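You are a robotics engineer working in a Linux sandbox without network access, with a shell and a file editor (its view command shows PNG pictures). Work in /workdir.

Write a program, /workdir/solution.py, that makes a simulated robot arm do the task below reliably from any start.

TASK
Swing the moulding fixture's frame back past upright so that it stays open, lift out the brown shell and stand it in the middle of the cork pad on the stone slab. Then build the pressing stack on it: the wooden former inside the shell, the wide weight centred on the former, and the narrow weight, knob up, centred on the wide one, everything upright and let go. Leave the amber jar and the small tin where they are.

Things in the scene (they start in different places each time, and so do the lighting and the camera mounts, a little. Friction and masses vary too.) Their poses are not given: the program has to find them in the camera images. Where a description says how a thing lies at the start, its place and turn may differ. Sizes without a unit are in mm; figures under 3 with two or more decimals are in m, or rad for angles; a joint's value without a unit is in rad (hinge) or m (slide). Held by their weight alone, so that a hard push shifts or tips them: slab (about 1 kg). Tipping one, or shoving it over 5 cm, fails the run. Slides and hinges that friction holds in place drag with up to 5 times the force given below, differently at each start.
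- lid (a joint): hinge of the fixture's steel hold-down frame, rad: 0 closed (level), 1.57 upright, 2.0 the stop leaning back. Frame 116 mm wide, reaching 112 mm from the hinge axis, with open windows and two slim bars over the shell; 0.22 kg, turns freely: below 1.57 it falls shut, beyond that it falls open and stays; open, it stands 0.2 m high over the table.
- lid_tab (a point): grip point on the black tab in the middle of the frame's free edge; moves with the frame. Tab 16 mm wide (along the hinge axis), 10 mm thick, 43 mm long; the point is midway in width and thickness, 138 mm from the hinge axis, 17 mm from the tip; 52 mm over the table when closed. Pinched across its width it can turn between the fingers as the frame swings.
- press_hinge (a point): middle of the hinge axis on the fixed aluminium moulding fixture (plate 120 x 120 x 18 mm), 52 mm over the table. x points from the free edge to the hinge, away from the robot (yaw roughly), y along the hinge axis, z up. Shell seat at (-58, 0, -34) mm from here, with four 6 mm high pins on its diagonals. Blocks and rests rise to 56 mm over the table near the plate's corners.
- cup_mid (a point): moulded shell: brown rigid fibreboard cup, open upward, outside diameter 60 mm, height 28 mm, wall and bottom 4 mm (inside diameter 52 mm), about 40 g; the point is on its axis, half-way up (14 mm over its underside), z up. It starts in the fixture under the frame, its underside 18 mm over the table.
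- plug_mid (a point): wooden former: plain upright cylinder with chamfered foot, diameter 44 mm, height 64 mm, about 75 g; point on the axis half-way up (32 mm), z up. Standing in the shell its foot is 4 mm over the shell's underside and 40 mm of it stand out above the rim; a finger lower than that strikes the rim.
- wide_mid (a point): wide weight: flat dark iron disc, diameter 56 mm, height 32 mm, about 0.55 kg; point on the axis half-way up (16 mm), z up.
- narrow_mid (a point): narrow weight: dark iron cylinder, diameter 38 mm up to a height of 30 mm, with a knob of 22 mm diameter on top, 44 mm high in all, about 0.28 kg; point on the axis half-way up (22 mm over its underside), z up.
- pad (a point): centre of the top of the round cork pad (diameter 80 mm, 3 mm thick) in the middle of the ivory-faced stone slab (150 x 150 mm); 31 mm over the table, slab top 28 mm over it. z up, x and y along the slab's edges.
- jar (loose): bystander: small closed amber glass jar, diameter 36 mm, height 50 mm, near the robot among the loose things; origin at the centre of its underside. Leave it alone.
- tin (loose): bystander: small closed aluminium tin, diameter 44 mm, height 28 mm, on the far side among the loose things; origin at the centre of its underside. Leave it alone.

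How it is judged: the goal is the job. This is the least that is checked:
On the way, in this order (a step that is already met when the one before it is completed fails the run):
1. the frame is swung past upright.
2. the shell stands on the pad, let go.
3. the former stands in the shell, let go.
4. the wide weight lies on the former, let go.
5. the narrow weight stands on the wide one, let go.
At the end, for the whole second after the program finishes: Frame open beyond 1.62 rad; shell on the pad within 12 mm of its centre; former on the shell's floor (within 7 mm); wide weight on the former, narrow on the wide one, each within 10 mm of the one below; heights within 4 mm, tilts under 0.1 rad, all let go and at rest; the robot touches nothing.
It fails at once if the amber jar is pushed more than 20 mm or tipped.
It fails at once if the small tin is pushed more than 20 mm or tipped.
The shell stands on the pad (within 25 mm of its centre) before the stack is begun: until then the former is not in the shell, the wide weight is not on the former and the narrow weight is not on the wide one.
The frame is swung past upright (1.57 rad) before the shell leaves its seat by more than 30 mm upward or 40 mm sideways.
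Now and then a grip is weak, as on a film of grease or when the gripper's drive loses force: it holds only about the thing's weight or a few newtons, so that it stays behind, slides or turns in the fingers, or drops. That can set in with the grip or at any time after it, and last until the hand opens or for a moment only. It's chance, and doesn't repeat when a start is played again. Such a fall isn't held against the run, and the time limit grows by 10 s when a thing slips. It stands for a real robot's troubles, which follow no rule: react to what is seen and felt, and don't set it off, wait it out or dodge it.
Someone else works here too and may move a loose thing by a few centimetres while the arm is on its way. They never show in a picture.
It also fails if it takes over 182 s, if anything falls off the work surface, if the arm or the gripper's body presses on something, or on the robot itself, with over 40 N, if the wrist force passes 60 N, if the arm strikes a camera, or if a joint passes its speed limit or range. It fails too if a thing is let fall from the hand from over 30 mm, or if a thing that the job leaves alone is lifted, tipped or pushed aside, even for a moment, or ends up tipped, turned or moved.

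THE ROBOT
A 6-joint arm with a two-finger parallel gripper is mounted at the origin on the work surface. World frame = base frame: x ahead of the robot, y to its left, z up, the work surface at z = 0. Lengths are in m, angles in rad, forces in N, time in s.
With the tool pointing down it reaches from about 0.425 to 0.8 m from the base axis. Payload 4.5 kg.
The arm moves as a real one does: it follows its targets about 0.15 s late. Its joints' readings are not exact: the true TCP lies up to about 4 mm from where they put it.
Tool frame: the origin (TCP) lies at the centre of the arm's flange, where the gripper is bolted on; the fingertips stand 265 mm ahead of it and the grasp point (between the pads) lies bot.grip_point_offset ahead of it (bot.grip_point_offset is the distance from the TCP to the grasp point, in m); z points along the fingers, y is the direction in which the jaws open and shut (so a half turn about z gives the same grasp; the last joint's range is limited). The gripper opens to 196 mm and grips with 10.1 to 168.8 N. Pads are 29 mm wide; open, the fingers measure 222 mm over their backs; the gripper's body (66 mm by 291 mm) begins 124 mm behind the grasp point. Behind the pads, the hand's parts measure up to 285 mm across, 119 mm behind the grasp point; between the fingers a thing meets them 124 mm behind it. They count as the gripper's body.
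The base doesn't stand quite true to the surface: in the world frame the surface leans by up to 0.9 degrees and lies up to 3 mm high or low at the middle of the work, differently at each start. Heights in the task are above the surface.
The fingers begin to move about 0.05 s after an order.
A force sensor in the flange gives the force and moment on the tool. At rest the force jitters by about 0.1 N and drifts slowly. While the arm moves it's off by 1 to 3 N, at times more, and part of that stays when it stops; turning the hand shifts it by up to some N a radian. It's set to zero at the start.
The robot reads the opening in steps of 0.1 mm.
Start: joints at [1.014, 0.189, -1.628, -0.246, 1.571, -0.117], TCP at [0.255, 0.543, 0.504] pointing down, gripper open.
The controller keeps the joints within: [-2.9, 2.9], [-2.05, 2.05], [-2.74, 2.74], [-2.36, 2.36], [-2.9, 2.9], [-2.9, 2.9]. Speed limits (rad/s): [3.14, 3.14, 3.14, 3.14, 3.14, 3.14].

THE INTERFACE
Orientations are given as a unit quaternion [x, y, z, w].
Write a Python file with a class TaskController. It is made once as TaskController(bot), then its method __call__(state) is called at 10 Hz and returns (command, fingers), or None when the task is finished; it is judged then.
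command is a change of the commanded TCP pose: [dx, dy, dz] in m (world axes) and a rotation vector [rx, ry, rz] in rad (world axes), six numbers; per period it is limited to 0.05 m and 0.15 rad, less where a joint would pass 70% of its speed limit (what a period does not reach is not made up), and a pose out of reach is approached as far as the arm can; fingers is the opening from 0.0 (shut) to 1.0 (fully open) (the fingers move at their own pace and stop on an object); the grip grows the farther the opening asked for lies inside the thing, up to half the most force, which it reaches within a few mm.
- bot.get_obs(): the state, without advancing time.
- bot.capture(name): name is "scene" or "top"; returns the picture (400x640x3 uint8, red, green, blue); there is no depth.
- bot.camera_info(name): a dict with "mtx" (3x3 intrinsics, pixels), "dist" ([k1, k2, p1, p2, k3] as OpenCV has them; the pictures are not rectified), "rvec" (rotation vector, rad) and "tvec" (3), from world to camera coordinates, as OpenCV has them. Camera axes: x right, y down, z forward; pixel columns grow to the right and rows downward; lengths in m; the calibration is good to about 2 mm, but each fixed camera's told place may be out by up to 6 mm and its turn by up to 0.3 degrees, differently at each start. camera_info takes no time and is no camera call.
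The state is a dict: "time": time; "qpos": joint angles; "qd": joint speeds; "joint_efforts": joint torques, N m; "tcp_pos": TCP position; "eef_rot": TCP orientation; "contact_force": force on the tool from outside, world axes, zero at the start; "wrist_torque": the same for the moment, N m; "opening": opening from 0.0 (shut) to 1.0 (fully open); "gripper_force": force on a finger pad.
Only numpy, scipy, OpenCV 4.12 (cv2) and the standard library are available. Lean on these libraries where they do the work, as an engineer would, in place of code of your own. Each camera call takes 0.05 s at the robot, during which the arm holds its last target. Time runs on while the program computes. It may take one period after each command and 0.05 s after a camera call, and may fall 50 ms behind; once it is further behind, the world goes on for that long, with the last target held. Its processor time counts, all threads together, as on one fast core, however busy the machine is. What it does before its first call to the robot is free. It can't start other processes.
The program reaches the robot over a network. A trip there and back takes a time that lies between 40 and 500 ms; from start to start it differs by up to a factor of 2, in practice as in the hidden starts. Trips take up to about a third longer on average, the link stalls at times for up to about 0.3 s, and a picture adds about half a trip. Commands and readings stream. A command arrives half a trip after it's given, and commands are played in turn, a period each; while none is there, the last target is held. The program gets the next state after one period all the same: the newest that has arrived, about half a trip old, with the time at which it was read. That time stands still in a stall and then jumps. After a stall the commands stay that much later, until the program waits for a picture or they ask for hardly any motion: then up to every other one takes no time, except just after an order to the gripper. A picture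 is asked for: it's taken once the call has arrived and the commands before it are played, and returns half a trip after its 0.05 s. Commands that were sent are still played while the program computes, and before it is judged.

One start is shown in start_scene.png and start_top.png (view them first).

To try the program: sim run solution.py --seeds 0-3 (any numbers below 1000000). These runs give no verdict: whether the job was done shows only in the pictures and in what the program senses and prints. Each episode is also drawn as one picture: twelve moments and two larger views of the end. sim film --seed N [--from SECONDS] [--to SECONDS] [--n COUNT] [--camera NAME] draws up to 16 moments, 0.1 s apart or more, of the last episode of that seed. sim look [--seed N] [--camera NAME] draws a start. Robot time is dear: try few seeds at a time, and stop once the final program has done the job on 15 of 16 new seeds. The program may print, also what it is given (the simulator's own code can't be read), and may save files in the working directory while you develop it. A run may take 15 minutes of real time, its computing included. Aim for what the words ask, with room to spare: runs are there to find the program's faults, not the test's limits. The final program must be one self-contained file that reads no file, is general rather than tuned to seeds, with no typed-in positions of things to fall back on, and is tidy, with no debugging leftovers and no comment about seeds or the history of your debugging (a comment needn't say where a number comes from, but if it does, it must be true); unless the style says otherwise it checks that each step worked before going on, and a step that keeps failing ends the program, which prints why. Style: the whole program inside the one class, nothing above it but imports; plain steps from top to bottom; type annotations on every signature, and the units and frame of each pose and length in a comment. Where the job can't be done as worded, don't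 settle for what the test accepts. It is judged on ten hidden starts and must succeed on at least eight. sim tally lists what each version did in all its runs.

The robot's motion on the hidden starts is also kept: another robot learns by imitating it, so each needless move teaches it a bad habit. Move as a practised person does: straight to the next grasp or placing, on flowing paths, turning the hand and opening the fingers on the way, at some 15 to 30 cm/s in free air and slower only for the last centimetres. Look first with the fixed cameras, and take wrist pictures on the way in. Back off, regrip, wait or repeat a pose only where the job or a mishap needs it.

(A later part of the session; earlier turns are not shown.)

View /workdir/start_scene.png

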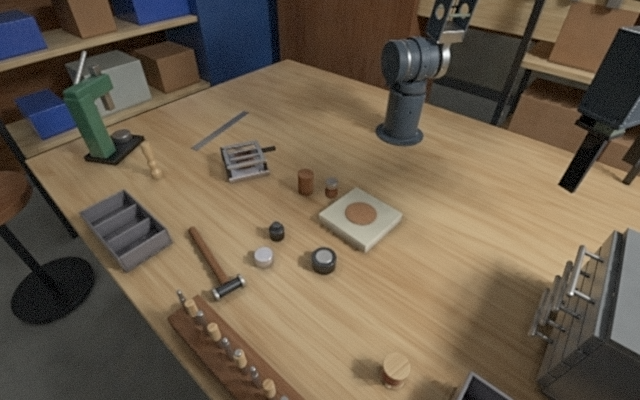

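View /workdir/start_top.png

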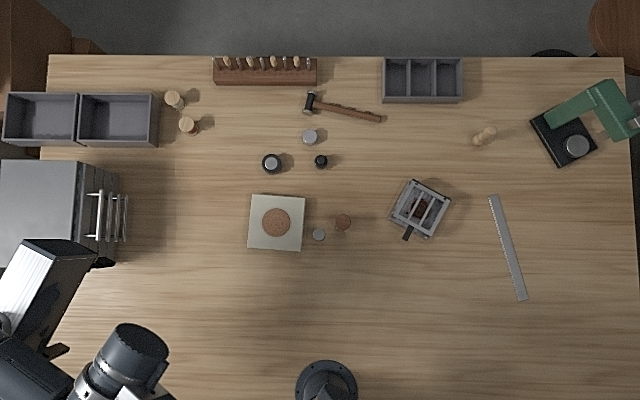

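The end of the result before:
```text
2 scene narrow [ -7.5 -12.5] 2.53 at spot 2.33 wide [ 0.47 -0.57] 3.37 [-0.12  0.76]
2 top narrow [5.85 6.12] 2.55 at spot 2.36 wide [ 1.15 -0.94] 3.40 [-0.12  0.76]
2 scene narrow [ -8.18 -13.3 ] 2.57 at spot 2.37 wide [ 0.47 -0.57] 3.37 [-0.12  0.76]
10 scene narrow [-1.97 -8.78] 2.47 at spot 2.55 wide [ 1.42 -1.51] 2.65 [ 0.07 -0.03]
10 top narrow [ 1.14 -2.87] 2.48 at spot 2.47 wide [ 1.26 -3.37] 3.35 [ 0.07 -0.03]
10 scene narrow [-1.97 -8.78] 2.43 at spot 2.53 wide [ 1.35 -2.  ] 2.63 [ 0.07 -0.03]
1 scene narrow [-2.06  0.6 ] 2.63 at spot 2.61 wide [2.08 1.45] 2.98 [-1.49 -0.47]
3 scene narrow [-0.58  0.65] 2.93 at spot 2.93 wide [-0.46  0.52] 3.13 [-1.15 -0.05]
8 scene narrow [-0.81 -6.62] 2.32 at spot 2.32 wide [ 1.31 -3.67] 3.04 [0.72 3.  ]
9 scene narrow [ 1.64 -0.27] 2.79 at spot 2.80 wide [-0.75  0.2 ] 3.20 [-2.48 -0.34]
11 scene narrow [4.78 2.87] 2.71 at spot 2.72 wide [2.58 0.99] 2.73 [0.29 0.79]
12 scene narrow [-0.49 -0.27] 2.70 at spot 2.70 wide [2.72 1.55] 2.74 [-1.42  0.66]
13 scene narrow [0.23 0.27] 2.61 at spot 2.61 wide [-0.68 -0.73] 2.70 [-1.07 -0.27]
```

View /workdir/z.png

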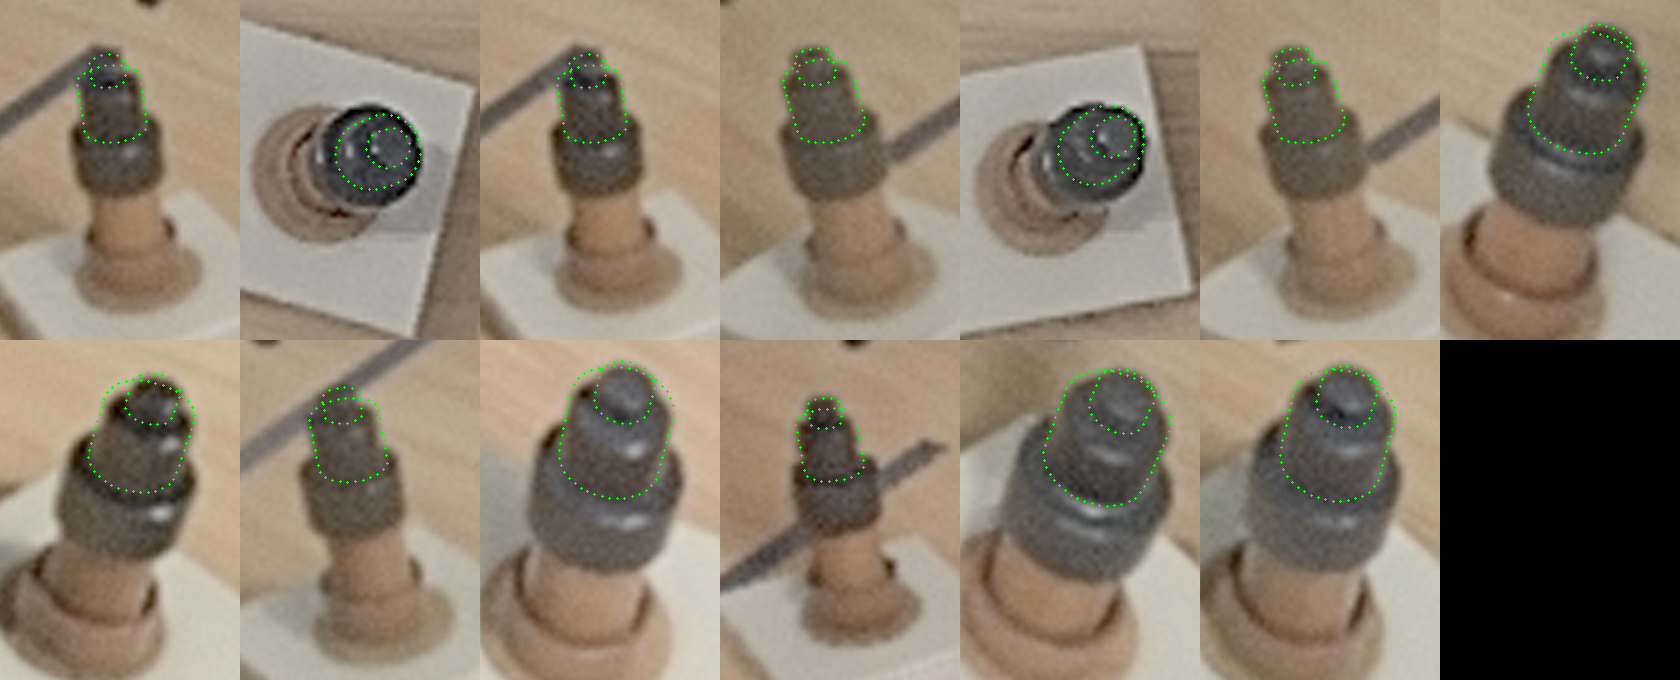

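```bash
cd /workdir; cat solution.py; ls logs/*.pk | tr '\n' ' '
```

```bash
cd /workdir; sim tally; sed -n '/def project/,$p' solution.py
```

```text
from typing import Any, Generator, Optional

import cv2
import numpy as np
from scipy.optimize import least_squares
from scipy.spatial import KDTree
from scipy.spatial.transform import Rotation


class TaskController:
    """Opens the moulding fixture and builds the pressing stack on the cork pad.

    Lengths are in m, angles in rad, forces in N. Positions are in the world (base) frame unless
    a comment says otherwise. The hand's position is the point midway between its fingertips.
    The hand points down; its yaw is the heading of the tool's x axis (the jaws move across it).
    """

    # A step yields (command, fingers) once a period and may return a result.
    Step = Generator[tuple[np.ndarray, float], None, Any]

    PERIOD = 0.1  # s
    TIP = 0.265  # flange to fingertips, m along the tool's z
    STROKE = 0.196  # full opening, m
    SPEED, ACCELERATION = 0.28, 0.7  # in free air, m/s and m/s^2
    TRIES = 4

    # The stack, bottom to top. All in m; heights are over the thing's underside.
    STACK = ("shell", "former", "wide", "narrow")
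    WIDTH = {"shell": 0.060, "former": 0.044, "wide": 0.056, "narrow": 0.038,
             "tin": 0.044, "jar": 0.036}
    HEIGHT = {"shell": 0.028, "former": 0.064, "wide": 0.032, "narrow": 0.044,
              "tin": 0.028, "jar": 0.050, "slab": 0.031, "fixture": 0.056}
    GRIP_HEIGHT = {"shell": 0.009, "former": 0.032, "wide": 0.007, "narrow": 0.007}  # fingertips
    # Openings that grip with some 20 N (the faceted shell: across its flats), m.
    GRIP_OPENING = {"tab": 0.0155, "shell": 0.0577, "former": 0.0429, "wide": 0.0548, "narrow": 0.0369}
    # Height of each thing's underside over the table once it is stacked, m.
    LEVEL = {"shell": 0.031, "former": 0.035, "wide": 0.099, "narrow": 0.131}

    # Fixture frame: origin on the table under the shell's seat, x toward the hinge, z up; m.
    HINGE = np.array([0.058, 0.0, 0.052])
    SEAT_HEIGHT = 0.018
    TAB_RADIUS = 0.141  # where the tab is pinched, m from the hinge axis
    LID_STOP = 2.0  # rad

    # How things look from above: (tone, inner radius, outer radius, weight); radii in m.
    RINGS = {
        "slab": [("grey", 0.046, 0.072, 1), ("grey", 0, 0.034, -1), ("dark", 0, 0.072, -2),
                 ("grey", 0.11, 0.12, -0.5)],
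        "fixture": [("grey", 0.035, 0.056, 1), ("dark", 0, 0.02, 0.5), ("red", 0, 0.02, 0.5),
                    ("grey", 0.09, 0.1, -1)],
        "wide": [("dark", 0.02, 0.027, 1), ("dark", 0, 0.014, -0.7), ("grey", 0, 0.016, 0.7),
                 ("dark", 0.036, 0.044, -1)],
        "narrow": [("dark", 0, 0.017, 1.5), ("dark", 0.026, 0.034, -1.5), ("red", 0, 0.012, -0.5)],
        "tin": [("grey", 0, 0.021, 1.5), ("grey", 0.029, 0.037, -1.5), ("dark", 0, 0.02, -1)],
        "jar": [("grey", 0, 0.014, 1.5), ("grey", 0.021, 0.029, -1.5), ("dark", 0, 0.014, -1)],
        "former": [("red", 0, 0.019, 1.5), ("red", 0.028, 0.038, -2)],
        "shell": [("dark", 0, 0.024, 1), ("red", 0, 0.028, 0.5), ("dark", 0.038, 0.046, -1.5)],
    }
    # The least that a thing's outline scores in both cameras together when it is there.
    LEAST_SCORE = {"slab": 4.0, "fixture": 2.5, "wide": 5.0, "narrow": 4.0, "tin": 2.5, "jar": 2.0,
                   "former": 2.5, "shell": 2.5}
    # The tone that is stronger inside a thing's outline than around it.
    FILL = {"shell": "dark", "former": "red", "wide": "dark", "narrow": "dark", "tin": "grey",
            "jar": "grey", "slab": "grey", "fixture": "grey", "body": "grey",
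            "fingers": "dark", "tab": "dark"}
    CELL = 0.004  # pitch of the plan-view grid, m

    # Expected size of the errors that are estimated on the way: each camera's turn (rad) and
    # place (m), the table's height (m) and slopes, the hand's radial, tangential and vertical
    # offset (m) and its radial and tangential lean (rad).
    ERROR_SIZE = np.array(([0.003] * 3 + [0.004] * 3) * 2 + [0.003, 0.008, 0.008]
                          + [0.0015, 0.001, 0.0015, 0.003, 0.003])

    def __init__(self, bot: Any) -> None:
        self.bot = bot
        self.state: dict = {}
        self.steps = self.job()
        # What is commanded: fingertip position (m, as the arm reads it), yaw (rad), opening (m).
        self.goal, self.yaw, self.gap = np.zeros(3), 0.0, self.STROKE
        self.lookout = (self.goal, self.yaw)  # a hand pose that leaves both cameras a free view
        self.held: Optional[str] = None
        self.stacked = 0  # how many things of the stack are in place
        self.trouble = ""
        self.lost_at: Optional[np.ndarray] = None  # where the hand was when a grip failed, m
        self.mishaps: dict[str, int] = {}
        self.just_surveyed = False
        # What is known of the things. at: (x, y) in m; base: underside over the table in m.
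        self.at: dict[str, np.ndarray] = {}
        self.base = {name: 0.0 for name in self.HEIGHT} | {"shell": self.SEAT_HEIGHT}
        self.turn = {name: 0.0 for name in self.HEIGHT}  # yaw, rad
        self.lid = 0.0  # rad
        self.clutter = np.zeros((0, 3))  # unknown things on the table: x, y and top, m
        self.error = np.zeros(len(self.ERROR_SIZE))
        self.marks: list[tuple] = []  # sightings of things: camera, name, height (m), pixel
        self.hand_marks: list[tuple] = []  # of the hand: camera, point (m), lever (m), pixel
        self.usual_score: dict[str, float] = {}  # of each thing, seen from the side
        self.cameras: dict[str, dict] = {}
        self.grid = np.dstack(np.meshgrid(np.arange(0.26, 0.96, self.CELL),
                                          np.arange(-0.56, 0.56, self.CELL), indexing="ij"))

    def __call__(self, state: dict) -> Optional[tuple[np.ndarray, float]]:
        self.state = state
        try:
            return next(self.steps, None)
        except RuntimeError as reason:
            print(f"Stopped: {reason}")
            return None

    # ------------------------------------------------------------------ the job

    def job(self) -> Step:
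        self.goal, self.yaw = self.lookout = self.hand_pose()
        self.survey()
        yield from self.make_room_for_frame()
        while self.stacked < len(self.STACK):
            yield from self.open_frame()
            name = self.STACK[self.stacked]
            if not (yield from self.pick(name)) or not (yield from self.stack(name)):
                yield from self.recover(name)
            elif self.stacked == len(self.STACK) and not (yield from self.withdraw()):
                yield from self.recover(name)
        print("The stack is built.")

    def make_room_for_frame(self) -> Step:
        """Sets aside anything that the hand could no longer reach under the open frame."""
        for name in self.STACK[1:]:
            while self.room_with_frame_open(name, self.at[name]) < 0.01:
                spot = self.free_spot(name)
                if not (yield from self.pick(name)) or not (yield from self.set_down(name, spot)):
                    yield from self.recover(name)

    def open_frame(self) -> Step:
        """While the frame is shut: pinches the tab and swings the frame back to its stop."""
        while self.lid == 0:
            yield from self.travel(self.tab_grip(0.0) + [0, 0, 0.035], self.turn["fixture"], 0.04)
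            yield from self.observe(None, both=True)
            yield from self.descend(self.tab_grip(0.0))
            swung = yield from self.grip("tab")
            if swung:
                arc = [self.tab_grip(angle) for angle in np.linspace(0, self.LID_STOP - 0.08, 40)]
                swung = yield from self.follow(arc, 0.18)
                yield from self.wait(2)
            # With the tab still between the pads up here, the frame is past upright.
            swung = swung and self.holding()
            yield from self.release(0.05)
            self.lid = self.LID_STOP
            if not swung:
                self.trouble = "the tab slipped out of the fingers"
                yield from self.recover("frame")

    def pick(self, name: str) -> Step:
        """Takes hold of a thing from above; returns whether it is in the hand."""
        gap = self.WIDTH[name] + 0.026
        over = self.HEIGHT[name] - self.GRIP_HEIGHT[name] + 0.025  # fingertips 25 mm over its top
        if np.linalg.norm(self.at[name] - self.at["fixture"]) < 0.005:  # between the seat's pins
            yield from self.travel(self.grip_point(name), self.turn["fixture"], gap, over)
        else:
            for _ in range(3):
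                aim = self.grip_point(name)
                yaw, room = self.best_yaw(name, aim, gap)
                if room < 0.003:
                    raise RuntimeError(f"there is no room for the hand around the {name}")
                yield from self.travel(aim + [0, 0, over], yaw, gap)
                seen = yield from self.observe(name, both=name == "former" or not self.hand_marks)
                if not seen and not self.just_surveyed:
                    self.trouble = f"the {name} is not where it was"
                    return False
                pose = np.r_[self.grip_point(name), yaw][None]
                room_now = self.clearance(pose, gap, self.neighbours(name, aim))[0]
                if np.linalg.norm(pose[0, :3] - aim) < 0.01 and room_now > min(room - 0.003, 0.01):
                    break
            else:
                self.trouble = f"the {name} does not keep still"
                return False
            yield from self.descend(self.grip_point(name))
        self.just_surveyed = False
        return (yield from self.grip(name))

    def stack(self, name: str) -> Step:
        """Puts the held thing on top of the stack; returns whether it came to stand there."""
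        below = self.STACK[self.stacked - 1] if self.stacked else "slab"
        over = self.base[below] + self.HEIGHT[below] - self.LEVEL[name] + 0.025
        end = self.hand_point(name, self.at[below], self.LEVEL[name])
        yaw = self.best_yaw(name, end, self.WIDTH[name] + 0.018)[0]
        if not (yield from self.travel(end + [0, 0, over], yaw, self.gap)):
            return False
        yield from self.observe(None if self.stacked else below, both=False)
        if not (yield from self.lower(name, self.at[below], self.LEVEL[name])):
            return False
        self.stacked += 1
        return True

    def set_down(self, name: str, spot: np.ndarray) -> Step:
        """Stands the held thing on the table at spot (x, y in m); returns whether it did."""
        end = self.hand_point(name, spot, 0.0)
        yaw = self.best_yaw(name, end, self.WIDTH[name] + 0.018)[0]
        return ((yield from self.travel(end + [0, 0, 0.03], yaw, self.gap))
                and (yield from self.lower(name, spot, 0.0)))

    def lower(self, name: str, spot: np.ndarray, base: float) -> Step:
        """Lowers the held thing at spot (x, y in m) until it stands, base m over the table."""
        end = self.hand_point(name, spot, base)
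        if np.linalg.norm((end - self.goal)[:2]) > 0.006:
            yield from self.follow([np.r_[end[:2], self.goal[2]]])
        early = yield from self.touch_down(end)
        if not self.holding():
            self.trouble = f"the {name} slipped out of the fingers"
            return False
        if early is None or (early > 0.005 and self.stands_too_high(name, spot, base, early)):
            self.trouble = f"the {name} did not seat"
            return False
        yield from self.release(self.WIDTH[name] + 0.018)
        self.move_thing(name, spot)
        self.base[name] = base
        return True

    def withdraw(self) -> Step:
        """Lifts the hand off the stack; returns whether the top weight is seen in its place."""
        yield from self.follow([self.goal + [0, 0, 0.08]])
        yield from self.wait(2)
        name = self.STACK[-1]
        spot, score, _ = self.sight(self.look("scene"), name, self.at[name], 3)
        self.trouble = f"the {name} is not seen on the stack"
        return score > 1.5 and np.linalg.norm(spot - self.at[name]) < 0.008

    def recover(self, name: str) -> Step:
        """After a mishap: empties the hand and, if need be, steps aside to take stock."""
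        print(f"{self.state['time']:.1f} s: {self.trouble}")
        self.mishaps[name] = self.mishaps.get(name, 0) + 1
        if self.holding():
            yield from self.set_down(name, self.free_spot(name))
        if self.holding():
            raise RuntimeError(f"{self.trouble}, and it cannot be set down")
        if self.mishaps[name] >= self.TRIES:
            raise RuntimeError(f"{self.trouble}, after {self.TRIES} tries")
        yield from self.release(max(self.gap, self.WIDTH.get(name, 0.02) + 0.026))
        lost_at, self.lost_at = self.lost_at, None
        if lost_at is not None and name in self.STACK and self.mishaps[name] == 1:
            if np.all(np.abs(lost_at - self.grip_point(name)) < [0.012, 0.012, 0.05]):
                return  # it stayed behind where it stood
        yield from self.travel(*self.lookout, self.gap)
        yield from self.wait(2)
        self.take_stock()

    # ------------------------------------------------------------------ moving

    def hand_pose(self) -> tuple[np.ndarray, float]:
        """Fingertip position (m) and yaw (rad) as the arm reads them."""
        axes = Rotation.from_quat(self.state["eef_rot"]).as_matrix()
        return self.state["tcp_pos"] + self.TIP * axes[:, 2], np.arctan2(axes[1, 0], axes[0, 0])

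    def sync(self) -> None:
        """With the arm at rest, takes its reading as the commanded position."""
        if np.abs(self.state["qd"]).max() < 0.015:
            self.goal = self.hand_pose()[0]

    def step(self, position: np.ndarray, yaw: float) -> Step:
        """Commands a fingertip position (m) and yaw (rad) for one period."""
        command = np.r_[position - self.goal, 0, 0, yaw - self.yaw]
        self.goal, self.yaw = np.array(position), yaw
        yield command, self.gap / self.STROKE

    def wait(self, periods: int) -> Step:
        for _ in range(periods):
            yield from self.step(self.goal, self.yaw)

    def timed(self, path: np.ndarray, limit: np.ndarray, end_speed: float = 0.0) -> np.ndarray:
        """Resamples a dense path (rows x, y, z, yaw) once a period; limit is in m/s per row."""
        moves = np.diff(path, axis=0) * [1, 1, 1, 0.2]  # a radian counts as 0.2 m
        length = np.maximum(np.linalg.norm(moves, axis=1), 1e-7)
        bend = np.linalg.norm(np.diff(moves / length[:, None], axis=0), axis=1) / length[1:]
        speed = np.minimum(limit, np.r_[0, np.sqrt(1.0 / np.maximum(bend, 1e-3)), end_speed])
        for i, ds in enumerate(length):
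            speed[i + 1] = min(speed[i + 1], np.sqrt(speed[i] ** 2 + 2 * self.ACCELERATION * ds))
        for i, ds in reversed(list(enumerate(length))):
            speed[i] = min(speed[i], np.sqrt(speed[i + 1] ** 2 + 2 * self.ACCELERATION * ds))
        time = np.r_[0, np.cumsum(2 * length / (speed[:-1] + speed[1:]))]
< truncated lines 278-620 >
...ull[i] + tangent * (along - run[i])[:, None],
                          tangent[:, ::-1] * [1, -1], np.full(count, number)))
        return [np.concatenate(column).astype(np.float32) for column in zip(*found)]

    def match(self, picture: dict, name: str, outline: list[np.ndarray], shifts: np.ndarray,
              use_tone: bool = True) -> np.ndarray:
        """How well the picture bears out an outline at each shift (pixels)."""
        points, normal, part = outline
        pixels = points + shifts[:, None].astype(np.float32)
        du, dv, clear = (cv2.remap(picture[key], pixels, None, cv2.INTER_LINEAR)
                         for key in ("du", "dv", "clear"))
        across = du * normal[:, :1] + dv * normal[:, 1:]
        along = du * normal[:, 1:] - dv * normal[:, :1]
        score = (np.log1p(np.einsum("ijk,ijk->ij", across, across) / 25)
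                 - 0.5 * np.log1p(np.einsum("ijk,ijk->ij", along, along) / 25))
        if use_tone and self.FILL[name]:
            inside, outside = (cv2.remap(picture[self.FILL[name]], pixels + side * normal, None,
                                         cv2.INTER_LINEAR) for side in (-2.0, 2.5))
            score += 2.5 * (inside - outside) * ((part == 0) | (name == "fingers"))
        return (score * clear).sum(axis=1) / np.maximum(clear.sum(axis=1), 0.5 * len(points))

    @staticmethod
    def square(reach: float, pitch: float) -> np.ndarray:
        """A square grid of 2-D offsets around zero."""
        line = np.arange(-reach, reach + pitch / 2, pitch)
        return np.dstack(np.meshgrid(line, line)).reshape(-1, 2)

    def fit(self, picture: dict, name: str, parts: list[np.ndarray],
            reach: int) -> tuple[np.ndarray, float]:
        """The shift (pixels, up to reach) at which parts (world, m) fit best, and its score."""
        outline = self.outline(picture["camera"], parts, 1.5)
        shifts = self.square(reach, 1)
        shift = shifts[self.match(picture, name, outline, shifts).argmax()]
        for span, pitch in ((0.75, 0.25), (0.15, 0.075)):
            shifts = shift + self.square(span, pitch)
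            shift = shifts[self.match(picture, name, outline, shifts, False).argmax()]
        return shift, self.match(picture, name, outline, shift[None])[0]

    def sight(self, picture: dict, name: str, spot: np.ndarray,
              reach: int) -> tuple[np.ndarray, float, tuple]:
        """Fits a thing near spot (x, y in m); returns its place, the score and the sighting."""
        camera, parts = picture["camera"], self.parts(name, spot)
        shift, score = self.fit(picture, name, parts, reach)
        middle = np.mean([part[:, 2].mean() for part in parts]) - self.on_table(spot, 0.0)[2]
        pixels = self.project(camera, self.on_table(spot + [[0, 0], [0.01, 0], [0, 0.01]], middle))
        moved = np.linalg.solve((pixels[1:] - pixels[0]).T / 0.01, shift)
        return spot + moved, score, (camera, name, middle, pixels[0] + shift)

    def plan(self, picture: dict, height: float) -> dict[str, np.ndarray]:
        """A picture's tones laid out on the grid, height m over the table."""
        pixels = self.project(picture["camera"], self.on_table(self.grid, height)).astype(np.float32)
        return {tone: cv2.remap(picture[tone], pixels, None, cv2.INTER_LINEAR)
                for tone in ("dark", "red", "grey")}

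    def candidates(self, top: dict, scene: dict, name: str, free: np.ndarray) -> list[np.ndarray]:
        """The likeliest places (x, y in m) of a thing among the free grid cells."""
        tones = self.plan(top, self.HEIGHT[name])
        likeness = np.zeros(free.shape)
        for tone, inner, outer, weight in self.RINGS[name]:
            n = int(outer / self.CELL)
            radius = np.hypot(*np.mgrid[-n:n + 1, -n:n + 1]) * self.CELL
            ring = ((radius >= inner) & (radius <= outer)).astype(np.float32)
            likeness += weight * cv2.filter2D(tones[tone], -1, ring / ring.sum())
        if name == "former":  # faint from above, but plainly red from the side at every height
            side = np.minimum(self.plan(scene, 0.015)["red"], self.plan(scene, 0.05)["red"])
            likeness += 1.5 * cv2.blur(side, (7, 7))
        likeness[~free] = 0
        spots = []
        while likeness.max() > 0.2 and len(spots) < (5 if name in self.WIDTH else 1):
            spots.append(self.grid.reshape(-1, 2)[likeness.argmax()])
            likeness[np.linalg.norm(self.grid - spots[-1], axis=2) < 0.035] = 0
        return spots

    def find(self, top: dict, scene: dict, name: str, guesses: list[tuple[np.ndarray, float]]) -> None:
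        """Settles on the guess (x, y and underside height, m) that both cameras bear out best."""
        found = []
        for spot, self.base[name] in guesses:
            spot, from_above, top_mark = self.sight(top, name, spot, 5)
            _, from_side, scene_mark = self.sight(scene, name, spot, 2 if self.error.any() else 7)
            marks = [top_mark, scene_mark] if from_side > 1.2 else [top_mark]
            found.append((from_above + from_side, from_side, spot, self.base[name], marks))
        score, from_side, spot, base, marks = max(found, key=lambda f: f[0], default=(0,) * 5)
        if score < self.LEAST_SCORE[name]:
            raise RuntimeError(f"the {name} is not to be seen standing upright")
        self.move_thing(name, spot)
        self.base[name], self.usual_score[name] = base, from_side
        self.marks += marks

    def find_turn(self, picture: dict, name: str, spot: np.ndarray, span: float) -> np.ndarray:
        """Fits a thing's yaw, within span (rad) of the present one; returns its (x, y) in m."""
        for span, step, shifts in [(span, 0.06, self.square(3, 1)), (0.05, 0.004, self.square(0.5, 0.25))]:
            yaws, scores = self.turn[name] + np.arange(-span, span + step / 2, step), []
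            for self.turn[name] in yaws:
                outline = self.outline(picture["camera"], self.parts(name, spot), 3.0 if step > 0.01 else 1.3)
                scores.append(self.match(picture, name, outline, shifts, False).max())
            self.turn[name] = yaws[np.argmax(scores)]
            spot = self.sight(picture, name, spot, 4)[0]
        return spot

    def away_from(self, names: list[str], margin: float) -> np.ndarray:
        """The grid cells near the arm's reach that lie margin m clear of the named things."""
        free = np.abs(np.linalg.norm(self.grid, axis=2) - 0.61) < 0.27
        for name in names:
            radius = self.WIDTH.get(name, 0.13) / 2
            free &= np.linalg.norm(self.grid - self.at[name], axis=2) > radius + margin
        return free

    def survey(self) -> None:
        """Finds everything on the table with both cameras."""
        top, scene = self.look("top"), self.look("scene")
        order = ["slab", "fixture", "wide", "narrow", "tin", "jar", "former"]
        for i, name in enumerate(order):
            spots = self.candidates(top, scene, name, self.away_from(order[:i], 0.02))
            if name not in self.WIDTH:
                spots = [self.find_turn(top, name, spot, 1.2) for spot in spots]
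            self.find(top, scene, name, [(spot, 0.0) for spot in spots])
            if name in ("tin", "former"):  # the faint things come last, with the cameras agreed
                self.calibrate()
        tones = self.plan(top, 0.02)
        odd = (cv2.blur(tones["red"], (3, 3)) > 0.55) | (tones["grey"] > 0.7) | (tones["dark"] > 0.95)
        spots = self.grid[cv2.morphologyEx(odd.astype(np.uint8), cv2.MORPH_OPEN, np.ones((3, 3))) > 0]
        unknown = KDTree(self.obstacles()[:, :2]).query(spots)[0] > 0.016
        self.clutter = self.on_table(spots[unknown], 0.03)

    def take_stock(self) -> None:
        """Finds out anew how the frame stands, how much of the stack there is and what is where."""
        top, scene = self.look("top"), self.look("scene")
        tab_scores = {}
        for self.lid in (0.0, self.LID_STOP):
            tab_scores[self.lid] = self.fit(top, "tab", self.parts("fixture")[1:2], 1)[1]
        self.lid = max(tab_scores, key=tab_scores.get)
        if not self.stacked:
            self.track(scene, "slab", 0.6)
        middle, placed = self.at["slab"], ["tin", "jar"]
        top_level, self.stacked = self.stacked, 0
        for level in reversed(range(1 if self.lid == 0 else 0, len(self.STACK))):
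            name = self.STACK[level]
            spots = self.candidates(top, scene, name, self.away_from(placed, 0.012))
            guesses = [(spot, self.surface(spot)) for spot in spots]
            if level <= top_level:
                guesses.append((middle, self.LEVEL[name]))
            if name == "shell":
                guesses.append((self.at["fixture"], self.SEAT_HEIGHT))
            self.find(top, scene, name, guesses)
            placed.append(name)
            below = self.STACK[level - 1] if level else "slab"
            if self.base[name] == self.LEVEL[name] and level <= top_level:
                offset = np.linalg.norm(self.at[name] - self.at[below])
                if level or offset < 0.006:  # it stands on the stack, so the stack below it stands
                    self.stacked = level + int(offset < 0.006)
                    break
        self.calibrate()
        self.just_surveyed = True

    def surface(self, spot: np.ndarray) -> float:
        """Height (m) over the table of what a thing at spot (x, y in m) would stand on."""
        for name, half, height in (("slab", 0.075, 0.028), ("fixture", 0.06, self.SEAT_HEIGHT)):
            local = Rotation.from_rotvec([0, 0, -self.turn[name]]).apply(np.r_[spot - self.at[name], 0])
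            if np.abs(local).max() < half:
                on_pad = name == "slab" and np.linalg.norm(local) < 0.04
                return self.HEIGHT["slab"] if on_pad else height
        return 0.0

    def observe(self, target: Optional[str], both: bool) -> Step:
        """With the hand at rest, refines the calibration and follows things that were moved.

        Returns whether the target was seen.
        """
        yield from self.wait(2)
        scene = self.look("scene")
        if both:
            self.look("top")
        self.calibrate()
        self.sync()
        fixed = ("fixture", target, self.held) + (self.stacked > 0) * ("slab",) + self.STACK[:self.stacked]
        for name in self.usual_score:
            if name not in fixed:
                self.track(scene, name, 0.85)
        return target is None or self.track(scene, target, 0.6)

    def track(self, scene: dict, name: str, sure: float) -> bool:
        """Follows a thing that someone may have moved; returns whether it was seen.

        A new place is believed if it earns the share sure of the thing's usual score.
        """
        usual, spot = self.usual_score[name], self.at[name]
        there, score, _ = self.sight(scene, name, spot, 2)
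        if score > 0.85 * usual and np.linalg.norm(there - spot) < 0.004:
            return True
        view = dict(scene, clear=scene["clear"].copy())
        for other, width in self.WIDTH.items():
            if other not in (name, self.held):
                self.hide(view, [self.posed(other, self.drum(width / 2, 0, self.HEIGHT[other]))])
        outline = self.outline("scene", self.parts(name), 1.5)
        stayed = max(self.match(picture, name, outline, self.square(0.5, 0.5)).max() for picture in (scene, view))
        there, best, _ = self.sight(view, name, spot, 22)
        if np.linalg.norm(there - spot) < 0.006 or best < max(sure * usual, stayed + 0.3):
            return stayed > 0.5 * usual
        if name == "slab":
            there = self.find_turn(view, name, there, 0.3)
        there, _, mark = self.sight(view, name, there, 1)
        self.move_thing(name, there)
        self.marks.append(mark)
        return True

    def stands_too_high(self, name: str, spot: np.ndarray, base: float, early: float) -> bool:
        """Tells a thing that rests early (m) above base (m) from one that slid down in the grip."""
        if name != "former":  # only the former has an edge to catch on
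            return False
        self.held = None
        scene, scores = self.look("scene"), []
        self.held = name
        for self.base[name] in (base, base + early):
            scores.append(self.sight(scene, name, spot, 1)[1])
        return early > 0.015 and scores[1] > scores[0]

    def move_thing(self, name: str, spot: np.ndarray) -> None:
        """Puts a thing at spot (x, y in m); its old sightings still serve the calibration."""
        earlier = f"{name} {len(self.at)}"
        if any(mark[1] == name for mark in self.marks):
            self.at[earlier] = self.at[name]
            self.marks = [(camera, earlier if seen == name else seen, *rest)
                          for camera, seen, *rest in self.marks]
        self.at[name] = np.array(spot)

    def calibrate(self) -> None:
        """Adjusts cameras, table, arm and things together so that all sightings agree."""
        names = sorted({mark[1] for mark in self.marks})
        count = len(self.error)
        camera, name, height, pixel = map(np.array, zip(*self.marks))
        index = np.searchsorted(names, name)
        point, lever = np.zeros((0, 3)), np.zeros(0)
        if self.hand_marks:
            seen_by, point, lever, hand_pixel = map(np.array, zip(*self.hand_marks))
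            camera, pixel = np.r_[camera, seen_by], np.vstack([pixel, hand_pixel])

        def residuals(values: np.ndarray) -> np.ndarray:
            error, spots = values[:count], values[count:].reshape(-1, 2)
            points = np.vstack([self.on_table(spots[index], height, error),
                                point + self.arm_error(point, lever[:, None], error)])
            miss = (np.where((camera == "top")[:, None], self.project("top", points, error),
                             self.project("scene", points, error)) - pixel).ravel() / 0.3
            miss = 2 * np.sign(miss) * np.sqrt(np.log1p((miss / 2) ** 2))  # discounts outliers
            return np.r_[miss, error / self.ERROR_SIZE]

        guess = np.concatenate([self.error] + [self.at[name] for name in names])
        values = least_squares(residuals, guess, method="lm", x_scale=0.003, ftol=1e-3).x
        # What the arm has put down stays where the arm read it.
        for placed in set(self.WIDTH) & set(self.at) - set(names):
            spot = self.on_table(self.at[placed], 0.0)
            change = self.arm_error(spot, 0.0, values[:count]) - self.arm_error(spot, 0.0, self.error)
            self.at[placed] = self.at[placed] + change[:2]
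        self.error = values[:count]
        self.at.update(zip(names, values[count:].reshape(-1, 2)))
        if "shell" not in names and self.base["shell"] == self.SEAT_HEIGHT:
            self.at["shell"] = self.at["fixture"]
logs/s0.pk logs/s1.pk logs/s10.pk logs/s11.pk logs/s12.pk logs/s13.pk logs/s2.pk logs/s3.pk logs/s4.pk logs/s5.pk logs/s6.pk logs/s7.pk logs/s8.pk logs/s9.pk
```

```text
version 1, probe.py: 2 runs, on seeds 0-1; peak wrist force 0 N, highest fall 0 mm, largest shift of a thing to be left alone 0 mm
version 2, probe.py: 30 runs, on seeds 2-31; peak wrist force 0 N, highest fall 0 mm, largest shift of a thing to be left alone 0 mm
version 3, probe2.py: 1 runs, on seeds 0; peak wrist force 54 N, highest fall 0 mm, largest shift of a thing to be left alone 14 mm
version 4, dev.py: 1 runs, on seeds 0; peak wrist force 11 N, highest fall 0 mm, largest shift of a thing to be left alone 0 mm
version 5, dev.py: 6 runs, on seeds 1-6; peak wrist force 62 N, highest fall 0 mm, largest shift of a thing to be left alone 0 mm
version 6, dev.py: 3 runs, on seeds 1-3; peak wrist force 15 N, highest fall 0 mm, largest shift of a thing to be left alone 0 mm
version 7, dev.py: 8 runs, on seeds 2,7-13; peak wrist force 61 N, highest fall 0 mm, largest shift of a thing to be left alone 0 mm
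The program as it stands hasn't run.
    def project(self, camera: str, points: np.ndarray, error: Any = None) -> np.ndarray:
        """Pixels of world points (m), with the camera's pose corrected."""
        error = self.error if error is None else error
        turn, shift = error[:12].reshape(2, 2, 3)[int(camera == "scene")]
        info = self.cameras[camera]
        axes = cv2.Rodrigues(turn)[0] @ info["axes"]
        local = (points - info["place"] - shift) @ axes.T
        ray = local[..., :2] / local[..., 2:]
        k1, k2, _, _, k3 = info["dist"]
        r2 = (ray ** 2).sum(axis=-1, keepdims=True)
        ray = ray * (1 + r2 * (k1 + r2 * (k2 + r2 * k3)))
        return ray * np.diag(info["mtx"])[:2] + info["mtx"][:2, 2]

    def look(self, camera: str) -> dict:
        """Takes a picture: its tones against the table's, its gradients and what the hand hides."""
        if camera not in self.cameras:
            info = self.bot.camera_info(camera)
            axes = cv2.Rodrigues(np.asarray(info["rvec"], float))[0]
            self.cameras[camera] = dict(info, axes=axes, place=-axes.T @ info["tvec"])
        image = self.bot.capture(camera)
        self.state = self.bot.get_obs()
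        rgb = cv2.GaussianBlur(image.astype(np.float32), (0, 0), 0.6)
        if "table" not in self.cameras[camera]:
            self.cameras[camera]["table"] = np.log(self.bare_table(camera, image) + 8)
        ratio = np.log(rgb + 8) - self.cameras[camera]["table"]
        light, red = cv2.split(cv2.transform(ratio, np.float32([[1 / 3] * 3, [5, -5, 0]])))
        opponent = cv2.transform(rgb, np.float32([[0.3, 0.59, 0.11], [1.5, -1.5, 0], [0.4, 0.4, -0.8]]))
        picture = {"camera": camera, "clear": np.ones(image.shape[:2], np.float32),
                   "dark": np.clip(-2 * light - 0.5, 0, 1), "red": np.clip(2.5 * red, 0, 1),
                   "grey": np.clip(-2.5 * red - 0.25, 0, 1),
                   "du": cv2.Scharr(opponent, -1, 1, 0, scale=1 / 32),
                   "dv": cv2.Scharr(opponent, -1, 0, 1, scale=1 / 32)}
        if self.at:
            self.sight_hand(picture)
        return picture

    def bare_table(self, camera: str, image: np.ndarray) -> np.ndarray:
        """What the picture would show of the wood with nothing on it."""
        pixels = self.project(camera, self.on_table(self.grid[::4, ::4], 0.0)).astype(np.float32)
        wood = np.median(cv2.remap(image, pixels, None, cv2.INTER_NEAREST), axis=(0, 1))
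        small = cv2.resize(image, None, fx=0.25, fy=0.25, interpolation=cv2.INTER_AREA)
        small[np.ptp(np.log((small + 8.0) / (wood + 8)), axis=2) > 0.18] = wood
        return cv2.resize(cv2.medianBlur(small, 31), image.shape[1::-1]).astype(np.float32)

    def sight_hand(self, picture: dict) -> None:
        """Notes where the hand shows in a picture and masks it there."""
        camera, half = picture["camera"], self.state["opening"] * self.STROKE / 2
        # Tool frame, m.
        body = [self.box((-0.033, 0.033), (-0.145, 0.145), (-0.001, 0.121))]
        fingers = [np.vstack([self.box((-0.0135, 0.0135), side * (half + np.array([0.0015, 0.0115])), [0.262]),
                              self.box((-0.01, 0.01), side * (half + np.array([0.002, 0.0165])), [0.15])])
                   for side in (1, -1)]
        tool = Rotation.from_quat(self.state["eef_rot"])
        still = np.abs(self.state["qd"]).max() < 0.06
        for name, parts, depth in [("body", body, 0.06), ("fingers", fingers, 0.23)]:
            point, lever = self.state["tcp_pos"] + tool.apply([0, 0, depth]), self.TIP - depth
            offset = self.arm_error(point, lever, self.error)
            parts = [self.state["tcp_pos"] + tool.apply(part) + offset for part in parts]
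            if name == "body" or camera == "scene":
                shift, score = self.fit(picture, name, parts, 8 if len(self.hand_marks) < 3 else 3)
                if score > 1.5 and still and not (name == "fingers" and self.held):
                    pixel = self.project(camera, point + offset) + shift
                    self.hand_marks.append((camera, point, lever, pixel))
                self.hide(picture, parts)
        if self.held:
            foot = self.state["tcp_pos"] + tool.apply([0, 0, self.TIP + self.GRIP_HEIGHT[self.held]])
            self.hide(picture, [foot + offset + self.drum(self.WIDTH[self.held] / 2, 0, self.HEIGHT[self.held])])

    def hide(self, picture: dict, parts: list[np.ndarray]) -> None:
        """Masks convex parts (world, m) in a picture."""
        for part in parts:
            pixels = np.round(self.project(picture["camera"], part)).astype(np.int32)
            hull = cv2.convexHull(pixels)
            cv2.fillConvexPoly(picture["clear"], hull, 0)
            cv2.polylines(picture["clear"], [hull], True, 0, 3)

    def outline(self, camera: str, parts: list[np.ndarray], pitch: float) -> list[np.ndarray]:
        """Pixels, pitch apart, on the outlines of convex parts; their outward normals; part numbers."""
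        found = []
        for number, part in enumerate(parts):
            hull = cv2.convexHull(self.project(camera, part).astype(np.float32))[:, 0]
            edge = np.roll(hull, -1, axis=0) - hull
            length = np.linalg.norm(edge, axis=1)
            run = np.r_[0, np.cumsum(length)]
            count = np.clip(int(run[-1] / pitch), 8, 120)
            along = (np.arange(count) + 0.5) * run[-1] / count
            i = np.searchsorted(run, along) - 1
            tangent = edge[i] / length[i, None]
            found.append((hull[i] + tangent * (along - run[i])[:, None],
                          tangent[:, ::-1] * [1, -1], np.full(count, number)))
        return [np.concatenate(column).astype(np.float32) for column in zip(*found)]

    def match(self, picture: dict, name: str, outline: list[np.ndarray], shifts: np.ndarray,
              use_tone: bool = True) -> np.ndarray:
        """How well the picture bears out an outline at each shift (pixels)."""
        points, normal, part = outline
        pixels = points + shifts[:, None].astype(np.float32)
        du, dv, clear = (cv2.remap(picture[key], pixels, None, cv2.INTER_LINEAR)
                         for key in ("du", "dv", "clear"))
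        across = du * normal[:, :1] + dv * normal[:, 1:]
        along = du * normal[:, 1:] - dv * normal[:, :1]
        score = (np.log1p(np.einsum("ijk,ijk->ij", across, across) / 25)
                 - 0.5 * np.log1p(np.einsum("ijk,ijk->ij", along, along) / 25))
        if use_tone and self.FILL[name]:
            inside, outside = (cv2.remap(picture[self.FILL[name]], pixels + side * normal, None,
                                         cv2.INTER_LINEAR) for side in (-2.0, 2.5))
            score += 2.5 * (inside - outside) * ((part == 0) | (name == "fingers"))
        return (score * clear).sum(axis=1) / np.maximum(clear.sum(axis=1), 0.5 * len(points))

    @staticmethod
    def square(reach: float, pitch: float) -> np.ndarray:
        """A square grid of 2-D offsets around zero."""
        line = np.arange(-reach, reach + pitch / 2, pitch)
        return np.dstack(np.meshgrid(line, line)).reshape(-1, 2)

    def fit(self, picture: dict, name: str, parts: list[np.ndarray],
            reach: int) -> tuple[np.ndarray, float]:
        """The shift (pixels, up to reach) at which parts (world, m) fit best, and its score."""
        outline = self.outline(picture["camera"], parts, 1.5)
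        shifts = self.square(reach, 1)
        shift = shifts[self.match(picture, name, outline, shifts).argmax()]
        for span, pitch in ((0.75, 0.25), (0.15, 0.075)):
            shifts = shift + self.square(span, pitch)
            shift = shifts[self.match(picture, name, outline, shifts, False).argmax()]
        return shift, self.match(picture, name, outline, shift[None])[0]

    def sight(self, picture: dict, name: str, spot: np.ndarray,
              reach: int) -> tuple[np.ndarray, float, tuple]:
        """Fits a thing near spot (x, y in m); returns its place, the score and the sighting."""
        camera, parts = picture["camera"], self.parts(name, spot)
        shift, score = self.fit(picture, name, parts, reach)
        middle = np.mean([part[:, 2].mean() for part in parts]) - self.on_table(spot, 0.0)[2]
        pixels = self.project(camera, self.on_table(spot + [[0, 0], [0.01, 0], [0, 0.01]], middle))
        moved = np.linalg.solve((pixels[1:] - pixels[0]).T / 0.01, shift)
        return spot + moved, score, (camera, name, middle, pixels[0] + shift)

    def plan(self, picture: dict, height: float) -> dict[str, np.ndarray]:
        """A picture's tones laid out on the grid, height m over the table."""
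        pixels = self.project(picture["camera"], self.on_table(self.grid, height)).astype(np.float32)
        return {tone: cv2.remap(picture[tone], pixels, None, cv2.INTER_LINEAR)
                for tone in ("dark", "red", "grey")}

    def candidates(self, top: dict, scene: dict, name: str, free: np.ndarray) -> list[np.ndarray]:
        """The likeliest places (x, y in m) of a thing among the free grid cells."""
        tones = self.plan(top, self.HEIGHT[name])
        likeness = np.zeros(free.shape)
        for tone, inner, outer, weight in self.RINGS[name]:
            n = int(outer / self.CELL)
            radius = np.hypot(*np.mgrid[-n:n + 1, -n:n + 1]) * self.CELL
            ring = ((radius >= inner) & (radius <= outer)).astype(np.float32)
            likeness += weight * cv2.filter2D(tones[tone], -1, ring / ring.sum())
        if name == "former":  # faint from above, but plainly red from the side at every height
            side = np.minimum(self.plan(scene, 0.015)["red"], self.plan(scene, 0.05)["red"])
            likeness += 1.5 * cv2.blur(side, (7, 7))
        likeness[~free] = 0
        spots = []
        while likeness.max() > 0.2 and len(spots) < (5 if name in self.WIDTH else 1):
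            spots.append(self.grid.reshape(-1, 2)[likeness.argmax()])
            likeness[np.linalg.norm(self.grid - spots[-1], axis=2) < 0.035] = 0
        return spots

    def find(self, top: dict, scene: dict, name: str, guesses: list[tuple[np.ndarray, float]]) -> None:
        """Settles on the guess (x, y and underside height, m) that both cameras bear out best."""
        found = []
        for spot, self.base[name] in guesses:
            spot, from_above, top_mark = self.sight(top, name, spot, 5)
            _, from_side, scene_mark = self.sight(scene, name, spot, 2 if self.error.any() else 7)
            marks = [top_mark, scene_mark] if from_side > 1.2 else [top_mark]
            found.append((from_above + from_side, from_side, spot, self.base[name], marks))
        score, from_side, spot, base, marks = max(found, key=lambda f: f[0], default=(0,) * 5)
        if score < self.LEAST_SCORE[name]:
            raise RuntimeError(f"the {name} is not to be seen standing upright")
        self.move_thing(name, spot)
        self.base[name], self.usual_score[name] = base, from_side
        self.marks += marks

    def find_turn(self, picture: dict, name: str, spot: np.ndarray, span: float) -> np.ndarray:
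        """Fits a thing's yaw, within span (rad) of the present one; returns its (x, y) in m."""
        for span, step, shifts in [(span, 0.06, self.square(3, 1)), (0.05, 0.004, self.square(0.5, 0.25))]:
            yaws, scores = self.turn[name] + np.arange(-span, span + step / 2, step), []
            for self.turn[name] in yaws:
                outline = self.outline(picture["camera"], self.parts(name, spot), 3.0 if step > 0.01 else 1.3)
                scores.append(self.match(picture, name, outline, shifts, False).max())
            self.turn[name] = yaws[np.argmax(scores)]
            spot = self.sight(picture, name, spot, 4)[0]
        return spot

    def away_from(self, names: list[str], margin: float) -> np.ndarray:
        """The grid cells near the arm's reach that lie margin m clear of the named things."""
        free = np.abs(np.linalg.norm(self.grid, axis=2) - 0.61) < 0.27
        for name in names:
            radius = self.WIDTH.get(name, 0.13) / 2
            free &= np.linalg.norm(self.grid - self.at[name], axis=2) > radius + margin
        return free

    def survey(self) -> None:
        """Finds everything on the table with both cameras."""
        top, scene = self.look("top"), self.look("scene")
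        order = ["slab", "fixture", "wide", "narrow", "tin", "jar", "former"]
        for i, name in enumerate(order):
            spots = self.candidates(top, scene, name, self.away_from(order[:i], 0.02))
            if name not in self.WIDTH:
                spots = [self.find_turn(top, name, spot, 1.2) for spot in spots]
            self.find(top, scene, name, [(spot, 0.0) for spot in spots])
            if name in ("tin", "former"):  # the faint things come last, with the cameras agreed
                self.calibrate()
        tones = self.plan(top, 0.02)
        odd = (cv2.blur(tones["red"], (3, 3)) > 0.55) | (tones["grey"] > 0.7) | (tones["dark"] > 0.95)
        spots = self.grid[cv2.morphologyEx(odd.astype(np.uint8), cv2.MORPH_OPEN, np.ones((3, 3))) > 0]
        unknown = KDTree(self.obstacles()[:, :2]).query(spots)[0] > 0.016
        self.clutter = self.on_table(spots[unknown], 0.03)

    def take_stock(self) -> None:
        """Finds out anew how the frame stands, how much of the stack there is and what is where."""
        top, scene = self.look("top"), self.look("scene")
        tab_scores = {}
        for self.lid in (0.0, self.LID_STOP):
            tab_scores[self.lid] = self.fit(top, "tab", self.parts("fixture")[1:2], 1)[1]
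        self.lid = max(tab_scores, key=tab_scores.get)
        if not self.stacked:
            self.track(scene, "slab", 0.6)
        middle, placed = self.at["slab"], ["tin", "jar"]
        top_level, self.stacked = self.stacked, 0
        for level in reversed(range(1 if self.lid == 0 else 0, len(self.STACK))):
            name = self.STACK[level]
            spots = self.candidates(top, scene, name, self.away_from(placed, 0.012))
            guesses = [(spot, self.surface(spot)) for spot in spots]
            if level <= top_level:
                guesses.append((middle, self.LEVEL[name]))
            if name == "shell":
                guesses.append((self.at["fixture"], self.SEAT_HEIGHT))
            self.find(top, scene, name, guesses)
            placed.append(name)
            below = self.STACK[level - 1] if level else "slab"
            if self.base[name] == self.LEVEL[name] and level <= top_level:
                offset = np.linalg.norm(self.at[name] - self.at[below])
                if level or offset < 0.006:  # it stands on the stack, so the stack below it stands
                    self.stacked = level + int(offset < 0.006)
                    break
        self.calibrate()
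        self.just_surveyed = True

    def surface(self, spot: np.ndarray) -> float:
        """Height (m) over the table of what a thing at spot (x, y in m) would stand on."""
        for name, half, height in (("slab", 0.075, 0.028), ("fixture", 0.06, self.SEAT_HEIGHT)):
            local = Rotation.from_rotvec([0, 0, -self.turn[name]]).apply(np.r_[spot - self.at[name], 0])
            if np.abs(local).max() < half:
                on_pad = name == "slab" and np.linalg.norm(local) < 0.04
                return self.HEIGHT["slab"] if on_pad else height
        return 0.0

    def observe(self, target: Optional[str], both: bool) -> Step:
        """With the hand at rest, refines the calibration and follows things that were moved.

        Returns whether the target was seen.
        """
        yield from self.wait(2)
        scene = self.look("scene")
        if both:
            self.look("top")
        self.calibrate()
        self.sync()
        fixed = ("fixture", target, self.held) + (self.stacked > 0) * ("slab",) + self.STACK[:self.stacked]
        for name in self.usual_score:
            if name not in fixed:
                self.track(scene, name, 0.85)
        return target is None or self.track(scene, target, 0.6)

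    def track(self, scene: dict, name: str, sure: float) -> bool:
        """Follows a thing that someone may have moved; returns whether it was seen.

        A new place is believed if it earns the share sure of the thing's usual score.
        """
        usual, spot = self.usual_score[name], self.at[name]
        there, score, _ = self.sight(scene, name, spot, 2)
        if score > 0.85 * usual and np.linalg.norm(there - spot) < 0.004:
            return True
        view = dict(scene, clear=scene["clear"].copy())
        for other, width in self.WIDTH.items():
            if other not in (name, self.held):
                self.hide(view, [self.posed(other, self.drum(width / 2, 0, self.HEIGHT[other]))])
        outline = self.outline("scene", self.parts(name), 1.5)
        stayed = max(self.match(picture, name, outline, self.square(0.5, 0.5)).max() for picture in (scene, view))
        there, best, _ = self.sight(view, name, spot, 22)
        if np.linalg.norm(there - spot) < 0.006 or best < max(sure * usual, stayed + 0.3):
            return stayed > 0.5 * usual
        if name == "slab":
            there = self.find_turn(view, name, there, 0.3)
        there, _, mark = self.sight(view, name, there, 1)
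        self.move_thing(name, there)
        self.marks.append(mark)
        return True

    def stands_too_high(self, name: str, spot: np.ndarray, base: float, early: float) -> bool:
        """Tells a thing that rests early (m) above base (m) from one that slid down in the grip."""
        if name != "former":  # only the former has an edge to catch on
            return False
        self.held = None
        scene, scores = self.look("scene"), []
        self.held = name
        for self.base[name] in (base, base + early):
            scores.append(self.sight(scene, name, spot, 1)[1])
        return early > 0.015 and scores[1] > scores[0]

    def move_thing(self, name: str, spot: np.ndarray) -> None:
        """Puts a thing at spot (x, y in m); its old sightings still serve the calibration."""
        earlier = f"{name} {len(self.at)}"
        if any(mark[1] == name for mark in self.marks):
            self.at[earlier] = self.at[name]
            self.marks = [(camera, earlier if seen == name else seen, *rest)
                          for camera, seen, *rest in self.marks]
        self.at[name] = np.array(spot)

    def calibrate(self) -> None:
        """Adjusts cameras, table, arm and things together so that all sightings agree."""
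        names = sorted({mark[1] for mark in self.marks})
        count = len(self.error)
        camera, name, height, pixel = map(np.array, zip(*self.marks))
        index = np.searchsorted(names, name)
        point, lever = np.zeros((0, 3)), np.zeros(0)
        if self.hand_marks:
            seen_by, point, lever, hand_pixel = map(np.array, zip(*self.hand_marks))
            camera, pixel = np.r_[camera, seen_by], np.vstack([pixel, hand_pixel])

        def residuals(values: np.ndarray) -> np.ndarray:
            error, spots = values[:count], values[count:].reshape(-1, 2)
            points = np.vstack([self.on_table(spots[index], height, error),
                                point + self.arm_error(point, lever[:, None], error)])
            miss = (np.where((camera == "top")[:, None], self.project("top", points, error),
                             self.project("scene", points, error)) - pixel).ravel() / 0.3
            miss = 2 * np.sign(miss) * np.sqrt(np.log1p((miss / 2) ** 2))  # discounts outliers
            return np.r_[miss, error / self.ERROR_SIZE]

        guess = np.concatenate([self.error] + [self.at[name] for name in names])
        values = least_squares(residuals, guess, method="lm", x_scale=0.003, ftol=1e-3).x
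        # What the arm has put down stays where the arm read it.
        for placed in set(self.WIDTH) & set(self.at) - set(names):
            spot = self.on_table(self.at[placed], 0.0)
            change = self.arm_error(spot, 0.0, values[:count]) - self.arm_error(spot, 0.0, self.error)
            self.at[placed] = self.at[placed] + change[:2]
        self.error = values[:count]
        self.at.update(zip(names, values[count:].reshape(-1, 2)))
        if "shell" not in names and self.base["shell"] == self.SEAT_HEIGHT:
            self.at["shell"] = self.at["fixture"]
```

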